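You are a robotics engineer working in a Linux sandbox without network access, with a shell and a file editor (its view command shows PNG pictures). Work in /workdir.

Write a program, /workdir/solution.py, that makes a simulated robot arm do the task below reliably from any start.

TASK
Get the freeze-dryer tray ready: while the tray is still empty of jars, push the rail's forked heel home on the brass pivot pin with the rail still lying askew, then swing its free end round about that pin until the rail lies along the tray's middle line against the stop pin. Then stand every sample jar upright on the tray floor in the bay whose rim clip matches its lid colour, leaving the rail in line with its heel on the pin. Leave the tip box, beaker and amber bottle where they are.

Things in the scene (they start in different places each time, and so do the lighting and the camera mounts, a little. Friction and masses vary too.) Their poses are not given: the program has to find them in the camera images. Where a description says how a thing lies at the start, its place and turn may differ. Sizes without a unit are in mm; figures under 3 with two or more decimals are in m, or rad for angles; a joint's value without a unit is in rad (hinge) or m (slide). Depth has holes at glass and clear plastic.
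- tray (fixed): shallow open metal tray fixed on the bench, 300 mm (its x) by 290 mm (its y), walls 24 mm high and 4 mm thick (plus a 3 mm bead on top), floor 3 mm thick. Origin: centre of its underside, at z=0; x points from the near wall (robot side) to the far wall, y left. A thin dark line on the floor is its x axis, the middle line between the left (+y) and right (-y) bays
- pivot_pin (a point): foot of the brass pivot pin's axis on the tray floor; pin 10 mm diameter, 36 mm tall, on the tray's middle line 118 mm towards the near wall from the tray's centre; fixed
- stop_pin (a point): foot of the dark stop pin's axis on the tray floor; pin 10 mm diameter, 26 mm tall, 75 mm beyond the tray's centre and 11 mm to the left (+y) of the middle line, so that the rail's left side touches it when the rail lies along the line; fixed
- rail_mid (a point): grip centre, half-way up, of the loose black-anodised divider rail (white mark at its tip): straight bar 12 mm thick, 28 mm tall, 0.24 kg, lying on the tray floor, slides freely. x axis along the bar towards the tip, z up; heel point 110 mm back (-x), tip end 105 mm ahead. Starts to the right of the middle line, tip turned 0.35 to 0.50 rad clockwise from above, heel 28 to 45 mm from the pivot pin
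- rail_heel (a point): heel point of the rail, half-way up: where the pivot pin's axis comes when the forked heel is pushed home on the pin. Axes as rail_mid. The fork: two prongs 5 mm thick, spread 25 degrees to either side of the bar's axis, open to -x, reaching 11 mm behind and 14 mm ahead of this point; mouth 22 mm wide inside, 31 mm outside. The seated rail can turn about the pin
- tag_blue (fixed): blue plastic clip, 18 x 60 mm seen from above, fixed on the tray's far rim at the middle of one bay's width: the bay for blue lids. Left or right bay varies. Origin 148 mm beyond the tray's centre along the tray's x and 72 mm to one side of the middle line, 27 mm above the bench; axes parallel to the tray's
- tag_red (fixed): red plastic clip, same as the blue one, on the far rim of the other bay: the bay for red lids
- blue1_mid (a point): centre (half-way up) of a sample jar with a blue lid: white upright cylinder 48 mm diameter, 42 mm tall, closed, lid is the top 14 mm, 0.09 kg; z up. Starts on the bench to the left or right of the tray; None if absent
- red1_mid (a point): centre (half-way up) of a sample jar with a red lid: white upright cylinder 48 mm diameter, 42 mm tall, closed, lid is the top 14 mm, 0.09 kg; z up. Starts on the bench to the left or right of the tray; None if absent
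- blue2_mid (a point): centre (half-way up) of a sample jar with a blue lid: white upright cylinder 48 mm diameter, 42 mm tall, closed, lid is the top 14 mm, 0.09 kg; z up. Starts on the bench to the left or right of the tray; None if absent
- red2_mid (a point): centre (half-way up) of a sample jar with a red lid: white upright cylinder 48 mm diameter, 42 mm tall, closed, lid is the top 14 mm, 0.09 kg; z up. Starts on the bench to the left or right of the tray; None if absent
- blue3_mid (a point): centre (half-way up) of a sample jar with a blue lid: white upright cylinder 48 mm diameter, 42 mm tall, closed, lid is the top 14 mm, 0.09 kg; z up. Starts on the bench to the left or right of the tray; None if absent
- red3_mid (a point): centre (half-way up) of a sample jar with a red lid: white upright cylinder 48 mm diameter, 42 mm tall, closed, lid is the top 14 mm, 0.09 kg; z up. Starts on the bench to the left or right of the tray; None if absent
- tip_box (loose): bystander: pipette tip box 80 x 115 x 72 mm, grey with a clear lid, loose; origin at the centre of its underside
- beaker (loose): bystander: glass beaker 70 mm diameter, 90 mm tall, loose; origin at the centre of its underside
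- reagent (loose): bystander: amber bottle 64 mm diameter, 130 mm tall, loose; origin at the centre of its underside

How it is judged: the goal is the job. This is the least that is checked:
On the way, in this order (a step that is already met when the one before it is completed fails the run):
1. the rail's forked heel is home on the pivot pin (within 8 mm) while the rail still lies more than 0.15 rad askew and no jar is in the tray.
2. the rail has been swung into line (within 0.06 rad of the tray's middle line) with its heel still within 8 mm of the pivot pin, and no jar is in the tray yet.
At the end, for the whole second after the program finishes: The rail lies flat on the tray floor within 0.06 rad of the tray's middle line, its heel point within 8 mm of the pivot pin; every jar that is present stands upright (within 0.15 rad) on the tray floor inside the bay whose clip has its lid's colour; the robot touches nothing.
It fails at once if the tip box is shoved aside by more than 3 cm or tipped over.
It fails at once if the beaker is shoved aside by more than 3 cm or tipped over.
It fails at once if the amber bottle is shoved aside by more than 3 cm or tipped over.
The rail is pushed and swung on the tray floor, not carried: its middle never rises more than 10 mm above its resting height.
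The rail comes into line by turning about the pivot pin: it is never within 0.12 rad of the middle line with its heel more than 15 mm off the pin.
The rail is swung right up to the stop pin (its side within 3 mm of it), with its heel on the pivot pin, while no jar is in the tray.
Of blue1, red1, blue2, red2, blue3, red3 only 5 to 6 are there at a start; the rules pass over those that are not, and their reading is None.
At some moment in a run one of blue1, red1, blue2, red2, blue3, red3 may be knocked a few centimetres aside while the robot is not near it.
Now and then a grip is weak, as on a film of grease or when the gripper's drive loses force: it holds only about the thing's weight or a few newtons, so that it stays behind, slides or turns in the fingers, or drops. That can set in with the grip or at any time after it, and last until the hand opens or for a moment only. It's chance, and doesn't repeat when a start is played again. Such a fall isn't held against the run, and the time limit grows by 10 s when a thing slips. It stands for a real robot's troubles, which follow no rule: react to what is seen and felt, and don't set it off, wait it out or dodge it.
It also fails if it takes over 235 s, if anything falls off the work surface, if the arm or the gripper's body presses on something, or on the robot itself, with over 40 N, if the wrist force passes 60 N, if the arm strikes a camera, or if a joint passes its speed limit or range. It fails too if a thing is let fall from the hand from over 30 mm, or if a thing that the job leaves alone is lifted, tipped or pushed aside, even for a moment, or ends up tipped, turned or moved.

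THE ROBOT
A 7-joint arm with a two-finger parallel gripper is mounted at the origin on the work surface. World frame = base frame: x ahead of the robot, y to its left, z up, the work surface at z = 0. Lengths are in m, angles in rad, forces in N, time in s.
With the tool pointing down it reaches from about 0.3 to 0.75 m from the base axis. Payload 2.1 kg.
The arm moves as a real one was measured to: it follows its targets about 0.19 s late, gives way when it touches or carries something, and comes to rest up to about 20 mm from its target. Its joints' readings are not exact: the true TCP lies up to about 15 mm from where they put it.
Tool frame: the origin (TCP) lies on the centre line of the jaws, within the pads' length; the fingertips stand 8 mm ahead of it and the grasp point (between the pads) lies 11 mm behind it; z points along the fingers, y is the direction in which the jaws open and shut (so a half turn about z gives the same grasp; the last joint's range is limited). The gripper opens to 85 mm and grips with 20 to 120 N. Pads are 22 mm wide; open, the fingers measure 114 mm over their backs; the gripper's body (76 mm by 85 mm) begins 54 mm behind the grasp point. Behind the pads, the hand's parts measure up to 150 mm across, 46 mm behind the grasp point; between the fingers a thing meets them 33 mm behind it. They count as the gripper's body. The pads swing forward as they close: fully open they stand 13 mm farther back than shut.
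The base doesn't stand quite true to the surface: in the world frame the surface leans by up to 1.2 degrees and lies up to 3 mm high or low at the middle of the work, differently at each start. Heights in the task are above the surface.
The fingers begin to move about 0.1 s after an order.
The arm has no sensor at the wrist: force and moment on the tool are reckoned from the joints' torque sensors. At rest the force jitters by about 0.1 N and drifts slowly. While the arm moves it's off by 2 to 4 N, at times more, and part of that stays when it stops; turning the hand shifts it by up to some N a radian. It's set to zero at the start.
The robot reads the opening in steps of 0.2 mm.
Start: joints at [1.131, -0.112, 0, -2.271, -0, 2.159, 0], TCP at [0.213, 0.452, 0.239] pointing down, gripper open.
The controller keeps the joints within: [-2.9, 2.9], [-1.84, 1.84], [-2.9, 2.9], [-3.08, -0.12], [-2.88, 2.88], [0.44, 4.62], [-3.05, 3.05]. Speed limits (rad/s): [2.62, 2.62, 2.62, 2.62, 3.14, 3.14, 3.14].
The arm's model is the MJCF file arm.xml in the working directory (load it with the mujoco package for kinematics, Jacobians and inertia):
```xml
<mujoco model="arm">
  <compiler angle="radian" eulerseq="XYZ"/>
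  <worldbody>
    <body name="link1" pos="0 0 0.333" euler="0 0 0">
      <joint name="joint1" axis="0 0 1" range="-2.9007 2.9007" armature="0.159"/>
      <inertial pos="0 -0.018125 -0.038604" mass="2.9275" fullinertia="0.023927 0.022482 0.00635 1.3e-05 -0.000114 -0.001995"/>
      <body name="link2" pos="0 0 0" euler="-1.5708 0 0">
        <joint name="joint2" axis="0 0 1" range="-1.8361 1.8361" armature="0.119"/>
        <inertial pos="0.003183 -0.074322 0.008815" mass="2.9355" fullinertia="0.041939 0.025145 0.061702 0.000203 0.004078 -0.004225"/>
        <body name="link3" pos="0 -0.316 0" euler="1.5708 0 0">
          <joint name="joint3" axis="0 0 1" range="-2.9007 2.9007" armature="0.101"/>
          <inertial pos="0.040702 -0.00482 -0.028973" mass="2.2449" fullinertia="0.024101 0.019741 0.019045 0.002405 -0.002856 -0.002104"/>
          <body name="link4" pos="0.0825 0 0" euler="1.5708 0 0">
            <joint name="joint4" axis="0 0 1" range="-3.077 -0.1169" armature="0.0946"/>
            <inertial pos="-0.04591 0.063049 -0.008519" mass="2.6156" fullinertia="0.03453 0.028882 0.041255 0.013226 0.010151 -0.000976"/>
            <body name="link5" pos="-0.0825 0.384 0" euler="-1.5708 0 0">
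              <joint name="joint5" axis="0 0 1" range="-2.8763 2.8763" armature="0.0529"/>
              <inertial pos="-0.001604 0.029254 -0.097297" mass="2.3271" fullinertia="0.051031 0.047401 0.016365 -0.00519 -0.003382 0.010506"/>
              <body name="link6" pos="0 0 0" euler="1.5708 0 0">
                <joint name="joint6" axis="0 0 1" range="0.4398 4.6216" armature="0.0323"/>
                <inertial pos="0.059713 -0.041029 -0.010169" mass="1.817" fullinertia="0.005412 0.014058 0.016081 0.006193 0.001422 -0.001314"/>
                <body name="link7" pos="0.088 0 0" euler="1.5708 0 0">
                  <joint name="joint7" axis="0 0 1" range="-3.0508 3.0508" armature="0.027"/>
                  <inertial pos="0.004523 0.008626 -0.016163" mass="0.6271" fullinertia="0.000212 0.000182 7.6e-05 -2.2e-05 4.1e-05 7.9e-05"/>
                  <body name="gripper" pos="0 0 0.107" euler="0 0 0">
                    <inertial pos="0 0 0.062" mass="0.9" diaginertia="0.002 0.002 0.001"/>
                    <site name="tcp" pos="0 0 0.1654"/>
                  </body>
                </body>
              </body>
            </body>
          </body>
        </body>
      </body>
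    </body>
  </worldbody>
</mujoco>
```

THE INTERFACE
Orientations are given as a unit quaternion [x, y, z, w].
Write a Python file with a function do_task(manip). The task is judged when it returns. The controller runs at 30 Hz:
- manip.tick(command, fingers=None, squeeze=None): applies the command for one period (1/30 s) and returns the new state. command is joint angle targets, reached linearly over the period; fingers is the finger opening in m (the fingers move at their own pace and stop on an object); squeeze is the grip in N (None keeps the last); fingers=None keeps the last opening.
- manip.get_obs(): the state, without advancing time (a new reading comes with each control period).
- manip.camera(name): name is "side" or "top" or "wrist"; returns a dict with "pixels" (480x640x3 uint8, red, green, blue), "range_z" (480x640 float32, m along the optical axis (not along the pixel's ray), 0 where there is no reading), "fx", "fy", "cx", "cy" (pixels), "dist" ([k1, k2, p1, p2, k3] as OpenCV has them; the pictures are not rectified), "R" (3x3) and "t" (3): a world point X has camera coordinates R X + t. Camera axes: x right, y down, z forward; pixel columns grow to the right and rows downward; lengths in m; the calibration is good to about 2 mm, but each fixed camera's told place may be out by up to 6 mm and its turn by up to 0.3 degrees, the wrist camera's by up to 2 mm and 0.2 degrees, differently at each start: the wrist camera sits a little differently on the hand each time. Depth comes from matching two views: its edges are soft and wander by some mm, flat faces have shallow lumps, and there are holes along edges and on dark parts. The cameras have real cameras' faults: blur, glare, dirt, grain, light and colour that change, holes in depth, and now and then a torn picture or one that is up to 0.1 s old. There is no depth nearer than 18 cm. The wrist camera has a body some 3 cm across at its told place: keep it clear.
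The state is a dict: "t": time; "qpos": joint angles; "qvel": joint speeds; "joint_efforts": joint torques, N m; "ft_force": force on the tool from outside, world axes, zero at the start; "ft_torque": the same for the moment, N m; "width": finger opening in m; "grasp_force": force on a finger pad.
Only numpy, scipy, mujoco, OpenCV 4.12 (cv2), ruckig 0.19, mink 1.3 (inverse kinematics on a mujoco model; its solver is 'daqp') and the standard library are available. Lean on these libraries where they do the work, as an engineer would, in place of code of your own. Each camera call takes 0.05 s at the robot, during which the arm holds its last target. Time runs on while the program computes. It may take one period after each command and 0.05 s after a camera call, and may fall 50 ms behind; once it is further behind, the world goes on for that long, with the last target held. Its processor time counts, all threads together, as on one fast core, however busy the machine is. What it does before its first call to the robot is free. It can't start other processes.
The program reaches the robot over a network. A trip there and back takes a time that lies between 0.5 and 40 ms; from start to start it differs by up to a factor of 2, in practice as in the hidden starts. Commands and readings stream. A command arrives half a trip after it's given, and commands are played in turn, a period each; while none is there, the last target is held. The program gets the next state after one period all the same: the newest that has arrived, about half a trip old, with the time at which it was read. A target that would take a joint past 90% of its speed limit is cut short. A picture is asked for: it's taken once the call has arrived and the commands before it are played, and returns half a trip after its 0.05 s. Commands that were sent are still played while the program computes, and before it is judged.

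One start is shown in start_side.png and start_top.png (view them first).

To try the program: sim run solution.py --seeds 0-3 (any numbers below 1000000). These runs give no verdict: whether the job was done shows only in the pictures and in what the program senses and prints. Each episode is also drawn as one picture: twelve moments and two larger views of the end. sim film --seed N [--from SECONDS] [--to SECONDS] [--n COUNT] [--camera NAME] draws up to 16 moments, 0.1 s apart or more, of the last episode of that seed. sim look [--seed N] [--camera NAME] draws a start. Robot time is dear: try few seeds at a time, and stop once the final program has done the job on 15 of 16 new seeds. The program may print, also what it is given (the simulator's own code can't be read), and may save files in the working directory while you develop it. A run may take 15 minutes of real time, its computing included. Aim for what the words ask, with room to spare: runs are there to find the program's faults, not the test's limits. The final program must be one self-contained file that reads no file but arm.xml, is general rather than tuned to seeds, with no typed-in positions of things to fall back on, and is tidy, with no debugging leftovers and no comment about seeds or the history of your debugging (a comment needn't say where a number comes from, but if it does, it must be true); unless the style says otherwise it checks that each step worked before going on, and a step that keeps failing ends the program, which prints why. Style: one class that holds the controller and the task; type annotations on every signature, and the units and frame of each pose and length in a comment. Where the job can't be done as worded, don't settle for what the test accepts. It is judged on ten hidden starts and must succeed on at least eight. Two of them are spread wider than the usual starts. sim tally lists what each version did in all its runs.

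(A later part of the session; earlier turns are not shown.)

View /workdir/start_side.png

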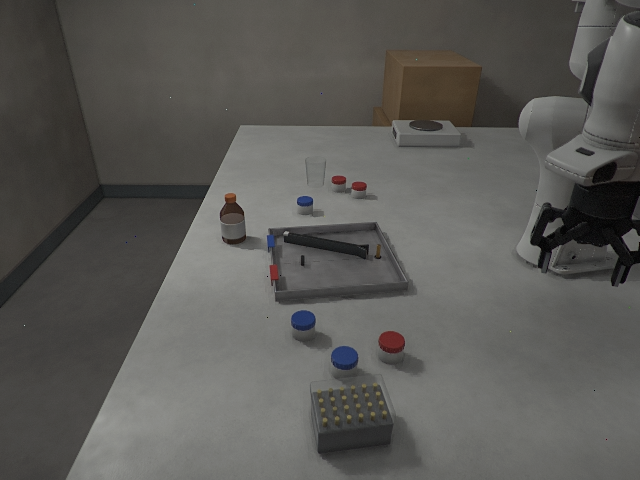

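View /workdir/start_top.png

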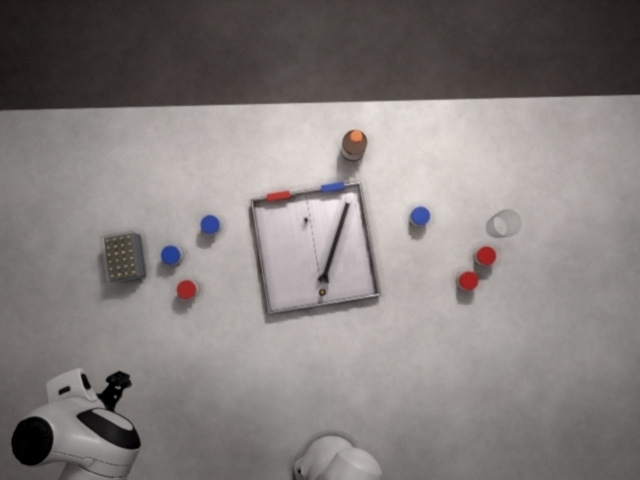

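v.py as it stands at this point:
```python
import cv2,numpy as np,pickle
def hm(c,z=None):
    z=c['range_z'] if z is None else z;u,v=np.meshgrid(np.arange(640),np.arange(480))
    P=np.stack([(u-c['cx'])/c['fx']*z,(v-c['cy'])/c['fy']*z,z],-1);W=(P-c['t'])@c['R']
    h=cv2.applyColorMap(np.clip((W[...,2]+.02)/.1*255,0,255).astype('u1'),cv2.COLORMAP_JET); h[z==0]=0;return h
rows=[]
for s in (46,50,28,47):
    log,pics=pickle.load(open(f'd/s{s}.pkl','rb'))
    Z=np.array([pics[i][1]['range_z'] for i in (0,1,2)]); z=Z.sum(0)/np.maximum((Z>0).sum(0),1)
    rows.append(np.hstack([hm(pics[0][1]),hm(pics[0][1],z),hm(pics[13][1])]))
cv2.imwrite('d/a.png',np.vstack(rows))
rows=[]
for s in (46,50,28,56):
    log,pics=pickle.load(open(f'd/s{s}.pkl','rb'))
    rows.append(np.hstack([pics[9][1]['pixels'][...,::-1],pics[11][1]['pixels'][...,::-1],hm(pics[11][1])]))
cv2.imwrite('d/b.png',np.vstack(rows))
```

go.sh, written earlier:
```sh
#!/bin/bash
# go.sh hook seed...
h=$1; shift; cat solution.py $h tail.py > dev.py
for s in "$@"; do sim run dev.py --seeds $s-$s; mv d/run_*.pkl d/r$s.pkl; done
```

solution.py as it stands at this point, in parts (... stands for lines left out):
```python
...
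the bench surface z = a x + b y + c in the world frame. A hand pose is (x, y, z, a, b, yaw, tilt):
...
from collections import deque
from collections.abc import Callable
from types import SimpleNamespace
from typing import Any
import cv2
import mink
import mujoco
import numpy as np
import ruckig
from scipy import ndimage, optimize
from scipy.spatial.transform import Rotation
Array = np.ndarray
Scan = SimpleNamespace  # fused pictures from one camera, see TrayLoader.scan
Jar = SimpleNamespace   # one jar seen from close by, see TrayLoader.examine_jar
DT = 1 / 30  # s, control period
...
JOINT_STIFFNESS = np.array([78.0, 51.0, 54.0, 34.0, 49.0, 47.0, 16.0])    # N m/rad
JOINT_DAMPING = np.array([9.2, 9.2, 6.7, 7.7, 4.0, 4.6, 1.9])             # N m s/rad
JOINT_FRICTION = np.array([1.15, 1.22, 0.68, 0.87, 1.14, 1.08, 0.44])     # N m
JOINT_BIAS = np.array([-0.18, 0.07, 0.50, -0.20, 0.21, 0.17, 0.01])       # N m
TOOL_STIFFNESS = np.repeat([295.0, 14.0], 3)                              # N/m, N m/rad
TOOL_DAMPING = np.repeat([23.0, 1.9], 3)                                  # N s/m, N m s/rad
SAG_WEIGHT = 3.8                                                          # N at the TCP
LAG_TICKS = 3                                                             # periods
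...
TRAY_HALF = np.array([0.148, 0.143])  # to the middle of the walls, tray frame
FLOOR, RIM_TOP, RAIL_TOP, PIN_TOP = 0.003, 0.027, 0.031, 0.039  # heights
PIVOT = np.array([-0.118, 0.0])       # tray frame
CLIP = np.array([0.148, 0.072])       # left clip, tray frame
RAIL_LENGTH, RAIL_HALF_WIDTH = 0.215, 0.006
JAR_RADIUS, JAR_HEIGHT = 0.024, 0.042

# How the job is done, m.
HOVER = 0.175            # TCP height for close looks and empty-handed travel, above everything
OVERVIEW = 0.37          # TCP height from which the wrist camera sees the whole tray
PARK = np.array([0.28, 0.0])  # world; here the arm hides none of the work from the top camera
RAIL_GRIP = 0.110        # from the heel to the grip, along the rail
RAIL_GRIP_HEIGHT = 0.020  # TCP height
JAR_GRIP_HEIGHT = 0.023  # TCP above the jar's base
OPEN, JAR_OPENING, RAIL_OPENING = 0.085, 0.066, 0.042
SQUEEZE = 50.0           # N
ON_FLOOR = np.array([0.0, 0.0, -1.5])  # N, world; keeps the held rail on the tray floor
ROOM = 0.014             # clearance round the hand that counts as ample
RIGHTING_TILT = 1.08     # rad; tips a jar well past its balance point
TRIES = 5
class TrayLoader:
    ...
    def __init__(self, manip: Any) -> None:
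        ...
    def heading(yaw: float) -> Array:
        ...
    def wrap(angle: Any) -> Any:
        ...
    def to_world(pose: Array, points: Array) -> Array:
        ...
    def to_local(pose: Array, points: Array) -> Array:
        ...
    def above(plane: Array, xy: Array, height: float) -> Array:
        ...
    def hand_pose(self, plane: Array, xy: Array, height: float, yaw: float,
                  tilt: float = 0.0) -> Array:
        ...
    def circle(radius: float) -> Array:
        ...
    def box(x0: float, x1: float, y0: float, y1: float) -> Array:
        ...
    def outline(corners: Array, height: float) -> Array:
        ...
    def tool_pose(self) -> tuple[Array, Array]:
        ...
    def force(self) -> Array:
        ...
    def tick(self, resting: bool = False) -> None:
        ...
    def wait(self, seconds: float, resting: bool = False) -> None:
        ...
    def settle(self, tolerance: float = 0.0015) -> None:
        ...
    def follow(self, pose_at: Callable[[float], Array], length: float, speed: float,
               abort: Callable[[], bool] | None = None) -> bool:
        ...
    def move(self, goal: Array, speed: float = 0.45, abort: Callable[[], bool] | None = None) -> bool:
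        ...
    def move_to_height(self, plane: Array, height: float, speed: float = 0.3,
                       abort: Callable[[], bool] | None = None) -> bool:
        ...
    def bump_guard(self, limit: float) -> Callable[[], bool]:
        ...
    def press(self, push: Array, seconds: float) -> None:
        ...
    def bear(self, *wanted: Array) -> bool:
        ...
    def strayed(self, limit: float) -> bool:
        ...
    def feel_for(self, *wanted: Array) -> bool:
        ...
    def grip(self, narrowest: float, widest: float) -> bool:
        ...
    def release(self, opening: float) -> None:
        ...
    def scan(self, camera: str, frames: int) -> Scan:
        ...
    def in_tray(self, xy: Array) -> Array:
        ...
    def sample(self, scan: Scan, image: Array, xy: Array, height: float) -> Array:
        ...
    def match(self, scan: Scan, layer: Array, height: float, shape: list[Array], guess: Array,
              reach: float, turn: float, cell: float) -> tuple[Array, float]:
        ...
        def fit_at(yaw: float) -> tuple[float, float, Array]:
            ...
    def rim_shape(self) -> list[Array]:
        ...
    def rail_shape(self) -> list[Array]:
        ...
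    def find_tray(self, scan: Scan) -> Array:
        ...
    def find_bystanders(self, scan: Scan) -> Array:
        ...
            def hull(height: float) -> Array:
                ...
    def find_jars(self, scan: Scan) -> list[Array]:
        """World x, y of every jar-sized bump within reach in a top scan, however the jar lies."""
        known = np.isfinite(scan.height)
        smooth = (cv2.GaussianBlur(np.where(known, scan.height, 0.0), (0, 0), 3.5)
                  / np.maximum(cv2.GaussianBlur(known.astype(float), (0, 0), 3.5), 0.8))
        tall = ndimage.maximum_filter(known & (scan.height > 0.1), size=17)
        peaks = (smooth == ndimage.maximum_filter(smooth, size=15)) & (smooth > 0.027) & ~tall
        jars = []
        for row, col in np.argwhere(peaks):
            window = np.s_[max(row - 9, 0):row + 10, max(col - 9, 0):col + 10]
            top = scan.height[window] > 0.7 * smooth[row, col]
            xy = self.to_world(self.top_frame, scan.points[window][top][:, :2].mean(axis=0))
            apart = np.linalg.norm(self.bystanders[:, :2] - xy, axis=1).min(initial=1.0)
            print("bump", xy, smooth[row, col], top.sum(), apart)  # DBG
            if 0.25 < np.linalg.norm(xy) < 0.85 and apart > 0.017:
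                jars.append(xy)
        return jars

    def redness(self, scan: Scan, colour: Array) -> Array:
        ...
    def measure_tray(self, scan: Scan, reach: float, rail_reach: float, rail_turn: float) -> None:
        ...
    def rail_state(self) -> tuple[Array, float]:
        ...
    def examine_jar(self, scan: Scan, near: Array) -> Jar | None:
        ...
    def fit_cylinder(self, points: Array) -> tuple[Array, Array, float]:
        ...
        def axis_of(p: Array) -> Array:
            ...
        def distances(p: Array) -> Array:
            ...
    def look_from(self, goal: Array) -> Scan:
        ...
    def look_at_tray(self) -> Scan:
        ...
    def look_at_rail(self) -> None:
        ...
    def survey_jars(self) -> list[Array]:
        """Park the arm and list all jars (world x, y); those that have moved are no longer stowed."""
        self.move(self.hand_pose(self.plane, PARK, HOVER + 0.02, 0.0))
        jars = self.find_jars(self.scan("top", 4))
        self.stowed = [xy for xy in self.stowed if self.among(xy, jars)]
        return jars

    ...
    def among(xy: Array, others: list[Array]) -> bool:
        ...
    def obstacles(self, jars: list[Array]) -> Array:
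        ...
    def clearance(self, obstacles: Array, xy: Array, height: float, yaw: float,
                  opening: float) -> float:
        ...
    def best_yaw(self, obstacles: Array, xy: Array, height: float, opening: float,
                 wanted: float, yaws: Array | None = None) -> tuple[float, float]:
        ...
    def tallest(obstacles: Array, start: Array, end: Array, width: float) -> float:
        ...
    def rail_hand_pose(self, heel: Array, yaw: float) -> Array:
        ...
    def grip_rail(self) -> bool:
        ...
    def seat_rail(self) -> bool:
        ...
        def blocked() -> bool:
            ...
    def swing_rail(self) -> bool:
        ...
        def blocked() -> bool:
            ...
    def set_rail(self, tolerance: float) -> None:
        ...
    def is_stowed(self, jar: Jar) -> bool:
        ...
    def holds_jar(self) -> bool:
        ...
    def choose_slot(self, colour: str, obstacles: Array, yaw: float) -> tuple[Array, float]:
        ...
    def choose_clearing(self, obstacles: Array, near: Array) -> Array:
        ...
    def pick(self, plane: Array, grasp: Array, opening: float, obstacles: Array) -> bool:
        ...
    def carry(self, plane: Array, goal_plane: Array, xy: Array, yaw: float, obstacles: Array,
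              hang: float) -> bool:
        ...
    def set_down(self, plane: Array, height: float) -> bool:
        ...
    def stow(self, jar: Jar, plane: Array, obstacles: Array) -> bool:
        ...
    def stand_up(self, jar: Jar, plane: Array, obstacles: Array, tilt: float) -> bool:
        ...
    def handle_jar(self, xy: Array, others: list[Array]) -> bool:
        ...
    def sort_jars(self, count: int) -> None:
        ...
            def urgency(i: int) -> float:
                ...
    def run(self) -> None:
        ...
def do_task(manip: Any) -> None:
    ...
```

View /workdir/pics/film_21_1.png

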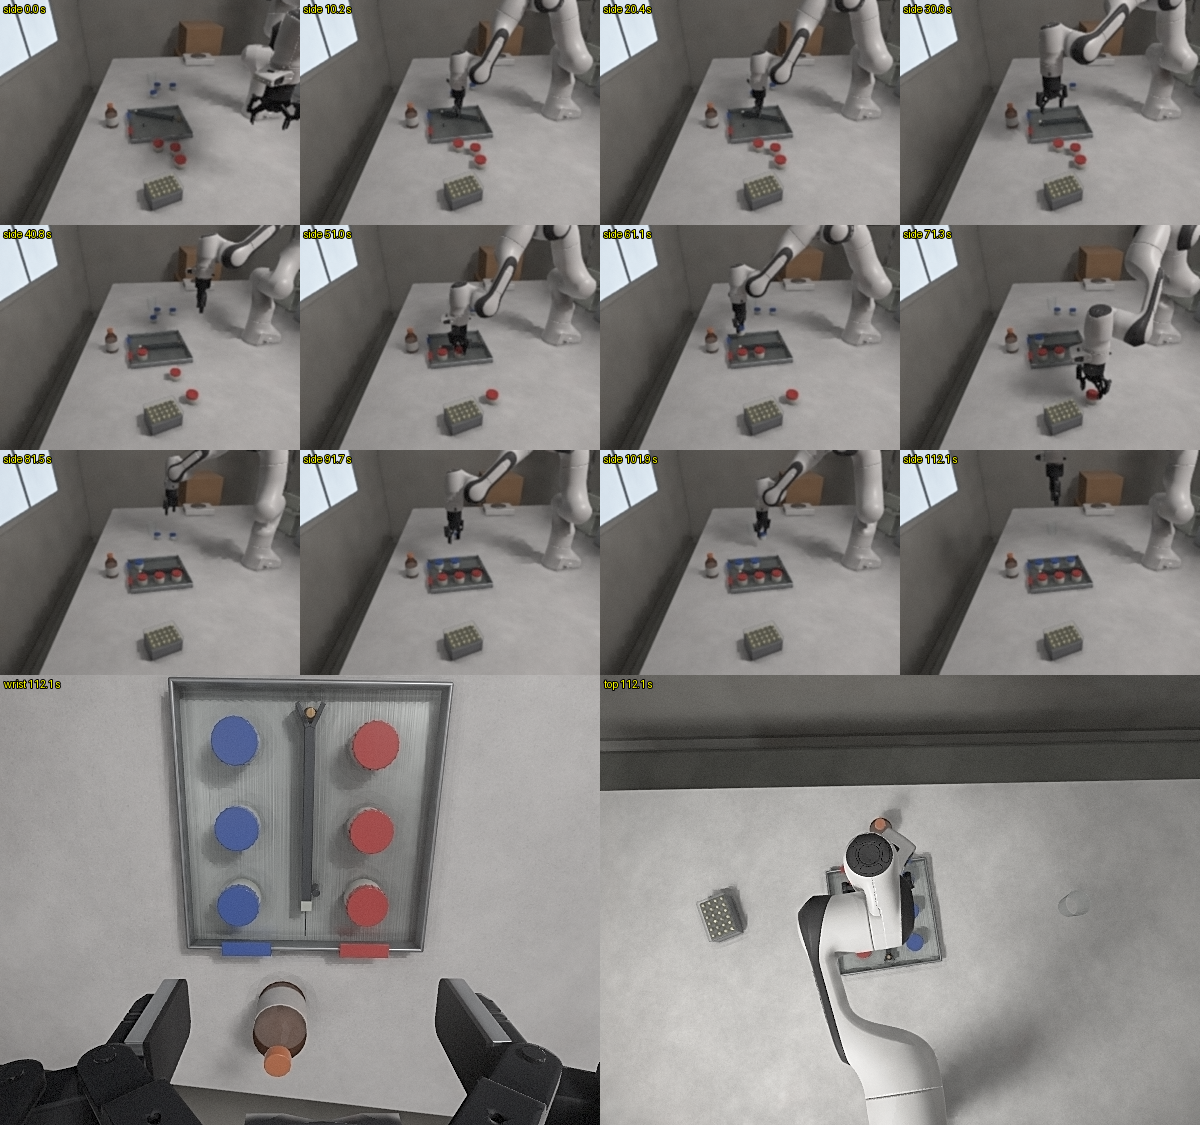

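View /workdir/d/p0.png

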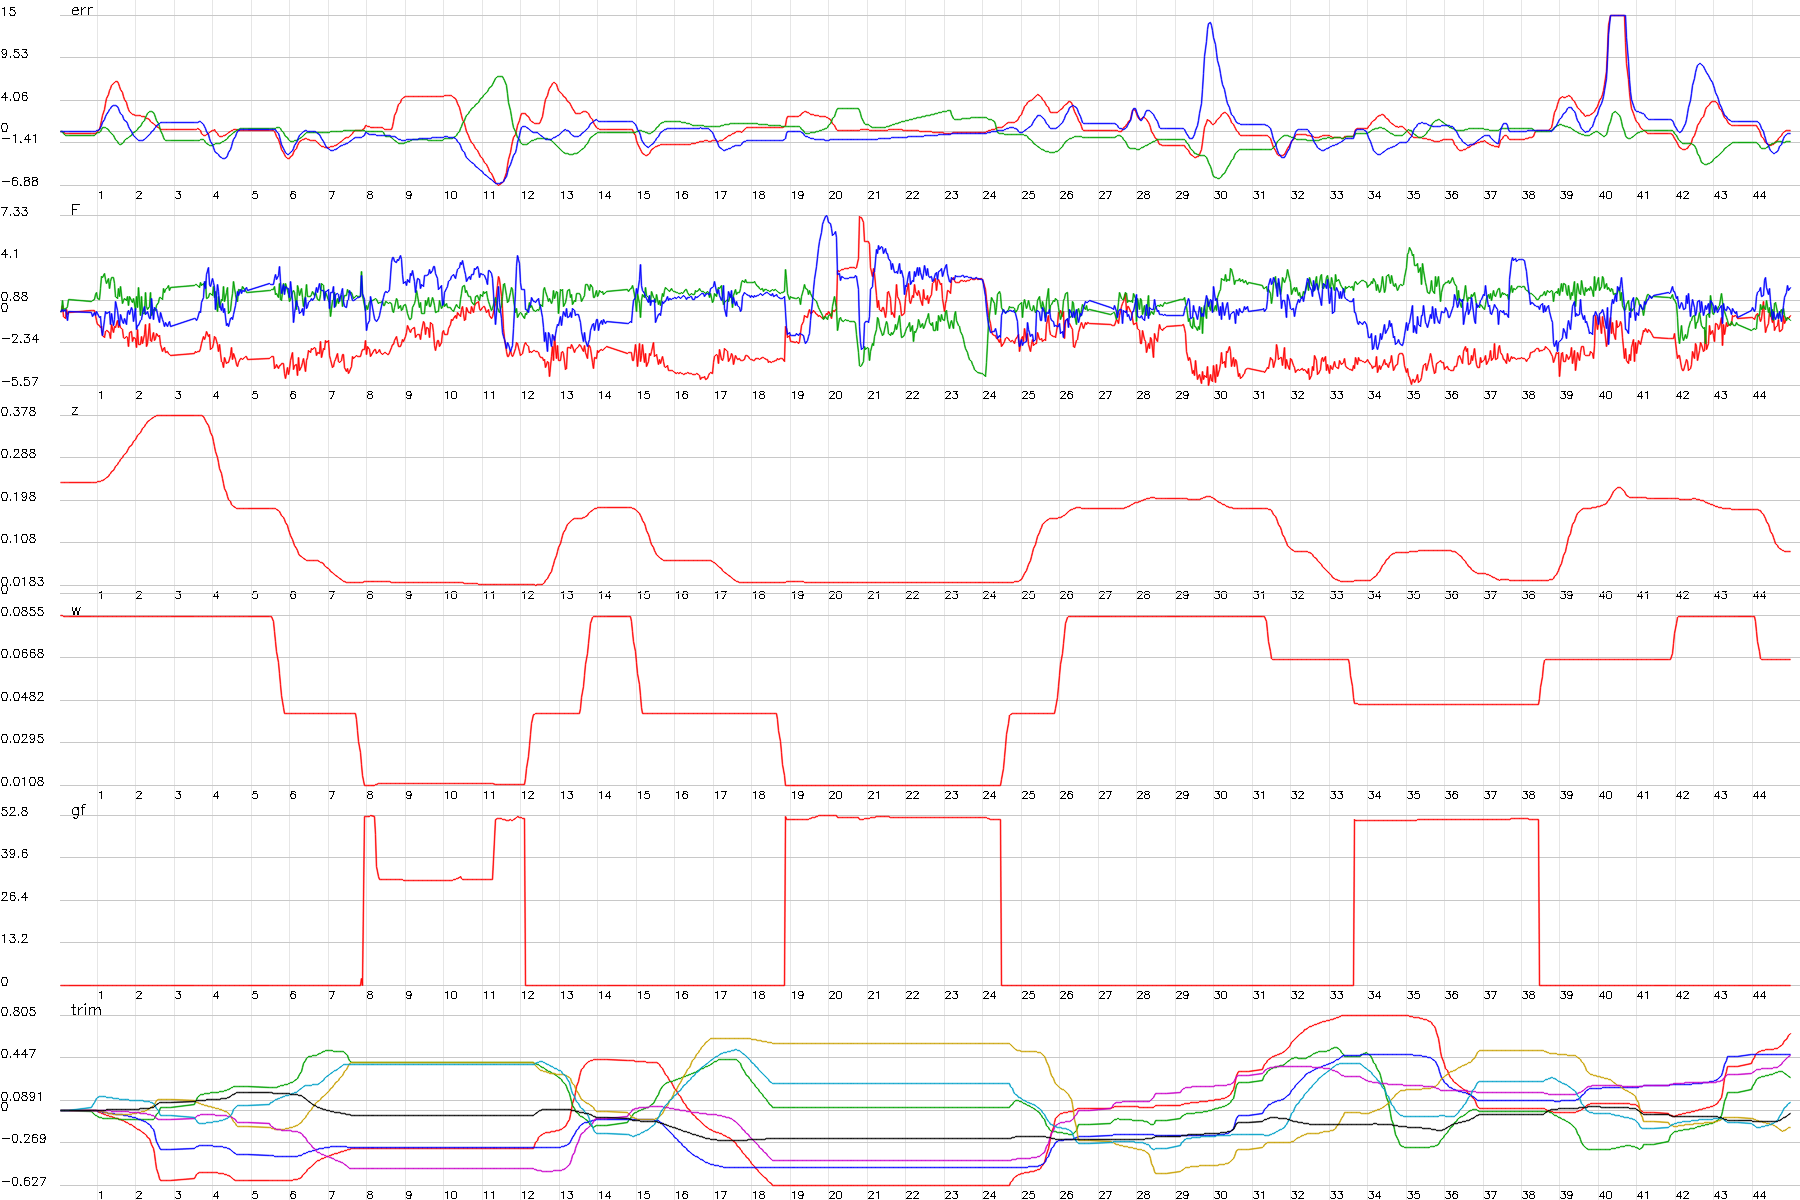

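```bash
cd /workdir; python - <<'E'
import pickle,numpy as np
np.set_printoptions(precision=3,suppress=True,linewidth=200)
L,_=pickle.load(open('d/r1.pkl','rb')); print(L[(L[:,0]>39.8)&(L[:,0]<41.2)][::4][:,[0,1,2,3,*range(19,26)]])
s=open('solution.py').read()
s=s.replace("PARK = np.array([0.28, 0.0])  # world; here the arm hides none of the work from the top camera","PARK = np.array([0.30, 0.0])  # world x, y; here the arm hides no jar from the top camera")
s=s.replace("PARK, HOVER + 0.02, 0.0","PARK, HOVER + 0.08, 0.0")
s=s.replace('''            print("bump", xy, smooth[row, col], top.sum(), apart)  # DBG\n''','')
s=s.replace('''        return jars

    def redness''','''        print(f"{self.obs['t']:.1f} survey", len(jars))  # DBG
        return jars

    def redness''')
open('solution.py','w').write(s)
E
cat > hook1.py <<'E'

def HOOK(T,shots):
    last={}; sc=T.scan; pk=T.pick
    def scan(n,f):
        last['s']=sc(n,f); return last['s']
    T.scan=scan
    def pick(plane,grasp,opening,obs):
        s=last['s']; im=s.colour.astype('u1'); n=len(T.bystanders)
        for P,c in ((T.bystanders,(255,255,0)),(obs[:n],(0,255,0))):
            for h in (P[:,2],0*P[:,2]):
                X=T.above(plane,P[:,:2],h)@s.rot.T+s.shift; uv=(X@s.matrix.T); uv=uv[:,:2]/uv[:,2:]
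                for u,v in uv[np.abs(uv).max(1)<2000]: cv2.circle(im,(int(u),int(v)),1,c,-1)
        shots[-1]=(shots[-1][0],'pick',im,shots[-1][3])
        return pk(plane,grasp,opening,obs)
    T.pick=pick
E
./go.sh hook1.py 28 51 | cut -c1-170 | grep -v hole
cat > v.py <<'E'
import sys,pickle,numpy as np,cv2
ims=[]
for s in sys.argv[1:]:
    L,shots=pickle.load(open(f'd/r{s}.pkl','rb')); ims+=[c[...,::-1] for t,n,c,h in shots if n=='pick']
while len(ims)%3: ims.append(ims[0]*0)
cv2.imwrite('d/a.png',np.vstack([np.hstack(ims[i:i+3]) for i in range(0,len(ims),3)]))
E
python v.py 28 51
```

View /workdir/d/a.png

```text
[[39.833  2.344 -0.284  0.71   0.232  0.395 -0.001 -1.751 -0.014  2.148  0.712]
 [39.967  3.161 -0.017  2.245  0.23   0.366 -0.001 -1.79  -0.014  2.159  0.7  ]
 [40.1    4.81  -0.534  4.052  0.221  0.288 -0.001 -1.897 -0.014  2.193  0.66 ]
 [40.233 10.392  0.05   9.22   0.207  0.164 -0.001 -2.058 -0.014  2.244  0.592]
 [40.367 23.226  2.261 24.462  0.186  0.    -0.001 -2.228 -0.014  2.284  0.501]
 [40.5   26.946  2.305 33.008  0.159 -0.18  -0.001 -2.406 -0.014  2.292  0.4  ]
 [40.633 19.095  0.592 25.241  0.124 -0.364 -0.001 -2.596 -0.014  2.279  0.291]
 [40.767  6.672 -0.882  9.016  0.082 -0.545 -0.001 -2.772 -0.014  2.244  0.181]
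 [40.9    2.371 -0.63   3.415  0.044 -0.7   -0.001 -2.884 -0.014  2.191  0.092]
 [41.033  0.978 -0.128  2.522  0.019 -0.8   -0.001 -2.94  -0.014  2.145  0.037]
 [41.167  0.176  0.091  2.298  0.01  -0.835 -0.001 -2.958 -0.014  2.128  0.019]]
seed 28: ran (116.27 s, 2.58 s of it while the program computed)
  peaks (forces smoothed over 0.04 s; joint_speed as a share of its limit): {'wrist_N': 11.55, 'joint_speed': 0.56}
  printed:
    top tray [ 0.5324 -0.0759 -0.1082] 0.48720142245292664
    3.2 tray [ 0.5369 -0.0969 -0.1677] 0.5755268931388855 rail [ 0.4485 -0.0903 -0.6357] 0.7527540326118469 pin [ 0.0025 -0.0005] 0.5856043696403503 state (array([-0.028,
    clips 0.34486005 -0.15260981
    5.2 tray [ 0.5399 -0.0924 -0.1785] 0.36065608263015747 rail [ 0.4465 -0.0863 -0.6357] 0.8662697076797485 pin [-0.002  -0.0025] 0.5799475908279419 state (array([-0.027
    12.1 seat: False [ 3.6325 -4.4973  2.3375] [-16.2642  12.0019   5.634 ] [-0.0034  0.0075 -0.0024]
    15.0 tray [ 0.5399 -0.0924 -0.1785] 0.36053991317749023 rail [ 0.4225 -0.0753 -0.6357] 0.8874751925468445 pin [-0.0025 -0.002 ] 0.7961514592170715 state (array([-0.00
    rail not set yet: heel 2 mm off the pin, -0.46 rad askew
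    20.2 seat: True [ 7.0167 -3.5095  2.3045] [-10.5441   7.7809  -0.7597] [ 0.0005  0.0027 -0.0013]
    23.3 stop: True [ 3.998  -6.983   1.6996] [-6.3896  8.8138 -3.3443] [ 0.0002  0.0033 -0.0008]
    26.2 tray [ 0.5384 -0.0939 -0.1785] 0.38253405690193176 rail [ 0.4192 -0.0741 -0.1719] 0.856130838394165 pin [-0.001  -0.0015] 0.6891968250274658 state (array([0.0021
    26.2 survey 6
    28.2 survey 6
    30.4 jar [ 0.5188 -0.3044] [-0.002  0.003] score 0.83 lid [ 0.0072 -0.0098  0.0419] rough 0.0004 red 0.55
       pick red tilt 0.00 yaw -0.79 gap 0.0203 opening 0.066
    38.2 set down: early -0.0013 [-2.2772  1.344   5.5478] [-0.0008  0.001   0.0007] 0.046349999999999995
    41.6 survey 6
    43.7 jar [ 0.4302 -0.3036] [ 0.001 -0.004] score 0.83 lid [ 0.0084 -0.0056  0.0419] rough 0.0004 red -0.43
       pick blue tilt 0.00 yaw -0.61 gap 0.0289 opening 0.066
    51.1 set down: early -0.0018 [-2.2265 -0.2555  4.4349] [-0.0008  0.0003  0.0002] 0.046349999999999995
    54.6 survey 6
    57.0 jar [ 0.5877 -0.387 ] [0.003 0.003] score 0.84 lid [-0.0058 -0.0092  0.0419] rough 0.0004 red -0.44
       pick blue tilt 0.00 yaw -1.64 gap 0.0212 opening 0.066
    65.2 set down: early -0.0030 [-2.8373  0.279   3.9869] [-0.0021 -0.0007 -0.001 ] 0.046575
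    68.6 survey 6
    70.7 jar [0.457  0.2957] [0.    0.002] score 0.82 lid [0.0068 0.0037 0.0417] rough 0.0004 red 0.43
       pick red tilt 0.00 yaw 0.57 gap 1.0000 opening 0.066
    79.2 set down: early -0.0004 [-2.1977 -0.5193  6.331 ] [-0.001  -0.0018  0.0016] 0.046349999999999995
    82.5 survey 6
    84.8 jar [0.5774 0.3833] [-0.003  0.006] score 0.84 lid [0.0057 0.0023 0.0418] rough 0.0004 red 0.22
       pick red tilt 0.00 yaw 2.02 gap 0.0247 opening 0.066
    94.2 set down: early 0.0001 [-2.2034 -0.7395  5.2973] [-0.0001 -0.0007  0.002 ] 0.046349999999999995
    97.3 survey 6
    99.7 jar [0.5047 0.4238] [-0.008  0.004] score 0.85 lid [0.0101 0.0069 0.0419] rough 0.0004 red -0.27
       pick blue tilt 0.00 yaw 1.08 gap 0.0279 opening 0.066
    109.2 set down: early -0.0006 [-2.2017  0.1873  5.3124] [-0.0016 -0.0012  0.0014] 0.046349999999999995
    112.4 survey 6
    114.3 tray [ 0.5354 -0.0954 -0.1785] 0.5208941102027893 rail [ 0.4208 -0.0756 -0.184 ] 0.7683173418045044 pin [ 0.005 -0.003] 0.5850069522857666 state (array([ 0.0038
    114.3 jar [ 0.6371 -0.0487] [-0.001 -0.012] score 0.81 lid [0.0112 0.0096 0.0447] rough 0.0005 red 0.46
    114.3 jar [ 0.6069 -0.1903] [-0.005 -0.008] score 0.89 lid [0.0095 0.0099 0.0447] rough 0.0005 red -0.20
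    114.3 jar [ 0.5203 -0.1727] [-0.005 -0.006] score 0.83 lid [-0.0093  0.0202  0.0447] rough 0.0005 red -0.39
    114.3 jar [ 0.5515 -0.032 ] [ 0.    -0.011] score 0.77 lid [-0.0086 -0.0099  0.0447] rough 0.0006 red 0.22
    114.3 jar [ 0.4689 -0.0174] [ 0.004 -0.012] score 0.77 lid [-0.023   0.0022  0.0446] rough 0.0005 red 0.38
    114.3 jar [ 0.4387 -0.1541] [ 0.    -0.003] score 0.81 lid [-0.0022  0.0052  0.0448] rough 0.0006 red -0.55
    done: 6 jars in their bays, rail 0.005 rad off line, heel 3.9 mm off the pin
seed 28 drawn, picture: /workdir/pics/film_22_28.png
1 run
seed 51: ran (115.15 s, 2.45 s of it while the program computed)
  peaks (forces smoothed over 0.04 s; joint_speed as a share of its limit): {'wrist_N': 10.88, 'joint_speed': 0.55}
  printed:
    top tray [ 0.5581 -0.0271 -0.0866] 0.4499666392803192
    3.2 tray [ 0.5656 -0.0496 -0.1163] 0.6855360865592957 rail [ 0.4817 -0.0583 -0.5844] 0.7494577765464783 pin [0. 0.] 0.39360809326171875 state (array([-0.0402,  0.0003
    clips -0.5042897 0.6077387
    5.2 tray [ 0.5656 -0.0451 -0.1055] 0.34734949469566345 rail [ 0.4792 -0.0541 -0.5744] 0.8767865300178528 pin [-0.001 -0.001] 0.7991757988929749 state (array([-0.0379,
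    11.5 seat: True [ 6.3911 -3.2772  2.6169] [-12.308    7.9665   3.9533] [-0.0001  0.0047 -0.0007]
    14.6 stop: True [ 4.0935 -6.7848  1.5773] [-7.7086  7.4053 -0.7771] [-0.0009  0.0004  0.0001]
    17.4 tray [ 0.5641 -0.0466 -0.1055] 0.4131210446357727 rail [ 0.4472 -0.0337 -0.1055] 0.8673092722892761 pin [0.001  0.0015] 0.8364802598953247 state (array([0.0004, 
    17.4 survey 6
    19.4 survey 6
    21.4 jar [ 0.4545 -0.2404] [ 0.    -0.005] score 0.85 lid [ 0.0016 -0.0012  0.0419] rough 0.0004 red -0.38
       pick blue tilt 0.00 yaw -1.39 gap 0.0338 opening 0.066
    29.0 set down: early -0.0008 [-1.0477  1.0442  5.8634] [-0.0009 -0.0001  0.0012] 0.046575
    32.5 survey 6
    34.5 jar [0.4343 0.2405] [-0.007  0.006] score 0.85 lid [ 0.0109 -0.01    0.0419] rough 0.0004 red -0.54
       pick blue tilt 0.00 yaw 0.49 gap 1.0000 opening 0.066
    42.1 set down: early 0.0006 [-2.4329  0.7715  7.1366] [-0.0006 -0.0009  0.0026] 0.046349999999999995
    45.4 survey 6
    47.7 jar [0.6211 0.2641] [-0.002  0.007] score 0.88 lid [ 0.0068 -0.0071  0.0418] rough 0.0004 red 0.68
       pick red tilt 0.00 yaw 0.39 gap 0.0339 opening 0.066
    56.4 set down: early -0.0029 [-0.5674  0.1862  4.6207] [-0.0006 -0.0001 -0.0009] 0.046575
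    59.9 survey 6
    62.3 jar [ 0.5171 -0.387 ] [ 0.004 -0.006] score 0.88 lid [-0.001  -0.006   0.0419] rough 0.0004 red -0.45
       pick blue tilt 0.00 yaw -1.29 gap 0.0245 opening 0.066
    71.7 set down: early -0.0016 [-1.527   0.4751  5.0815] [-0.0019  0.0018  0.0004] 0.047025
    74.9 survey 6
    77.3 jar [ 0.4287 -0.4496] [ 0.003 -0.009] score 0.85 lid [ 0.0053 -0.0019  0.0419] rough 0.0004 red 0.36
       pick red tilt 0.00 yaw -0.80 gap 0.0333 opening 0.066
    86.5 set down: early -0.0024 [-1.2356  1.0555  4.5447] [-0.0008  0.0016 -0.0004] 0.046575
    89.8 survey 6
    92.2 jar [0.4631 0.4222] [-0.011  0.006] score 0.80 lid [-0.0009 -0.0069  0.0417] rough 0.0004 red 0.46
       pick red tilt 0.00 yaw -0.06 gap 0.0009 opening 0.058
    no room for the fingers between a jar and a bystander
    94.5 survey 6
    96.9 jar [0.4648 0.4215] [-0.01   0.006] score 0.81 lid [ 0.0083 -0.0016  0.0417] rough 0.0004 red 0.47
       pick red tilt 0.00 yaw 0.72 gap 0.0000 opening 0.058
    no room for the fingers between a jar and a bystander
    99.2 survey 6
    101.6 jar [0.4648 0.421 ] [-0.01   0.006] score 0.79 lid [ 0.0085 -0.0029  0.0417] rough 0.0004 red 0.47
       pick red tilt 0.00 yaw 0.72 gap 0.0000 opening 0.058
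    no room for the fingers between a jar and a bystander
    104.0 survey 6
    106.4 jar [0.465  0.4217] [-0.011  0.007] score 0.80 lid [ 0.0072 -0.001   0.0417] rough 0.0004 red 0.46
       pick red tilt 0.00 yaw 0.72 gap 0.0000 opening 0.058
    no room for the fingers between a jar and a bystander
    108.7 survey 6
    111.1 jar [0.4647 0.4219] [-0.011  0.006] score 0.79 lid [ 0.0072 -0.0034  0.0417] rough 0.0004 red 0.47
       pick red tilt 0.00 yaw 0.72 gap 0.0000 opening 0.058
    no room for the fingers between a jar and a bystander
    113.5 survey 6
    stopped: the jar at [0.48 0.42] could not be moved
seed 51 drawn, picture: /workdir/pics/film_23_51.png
1 run
```

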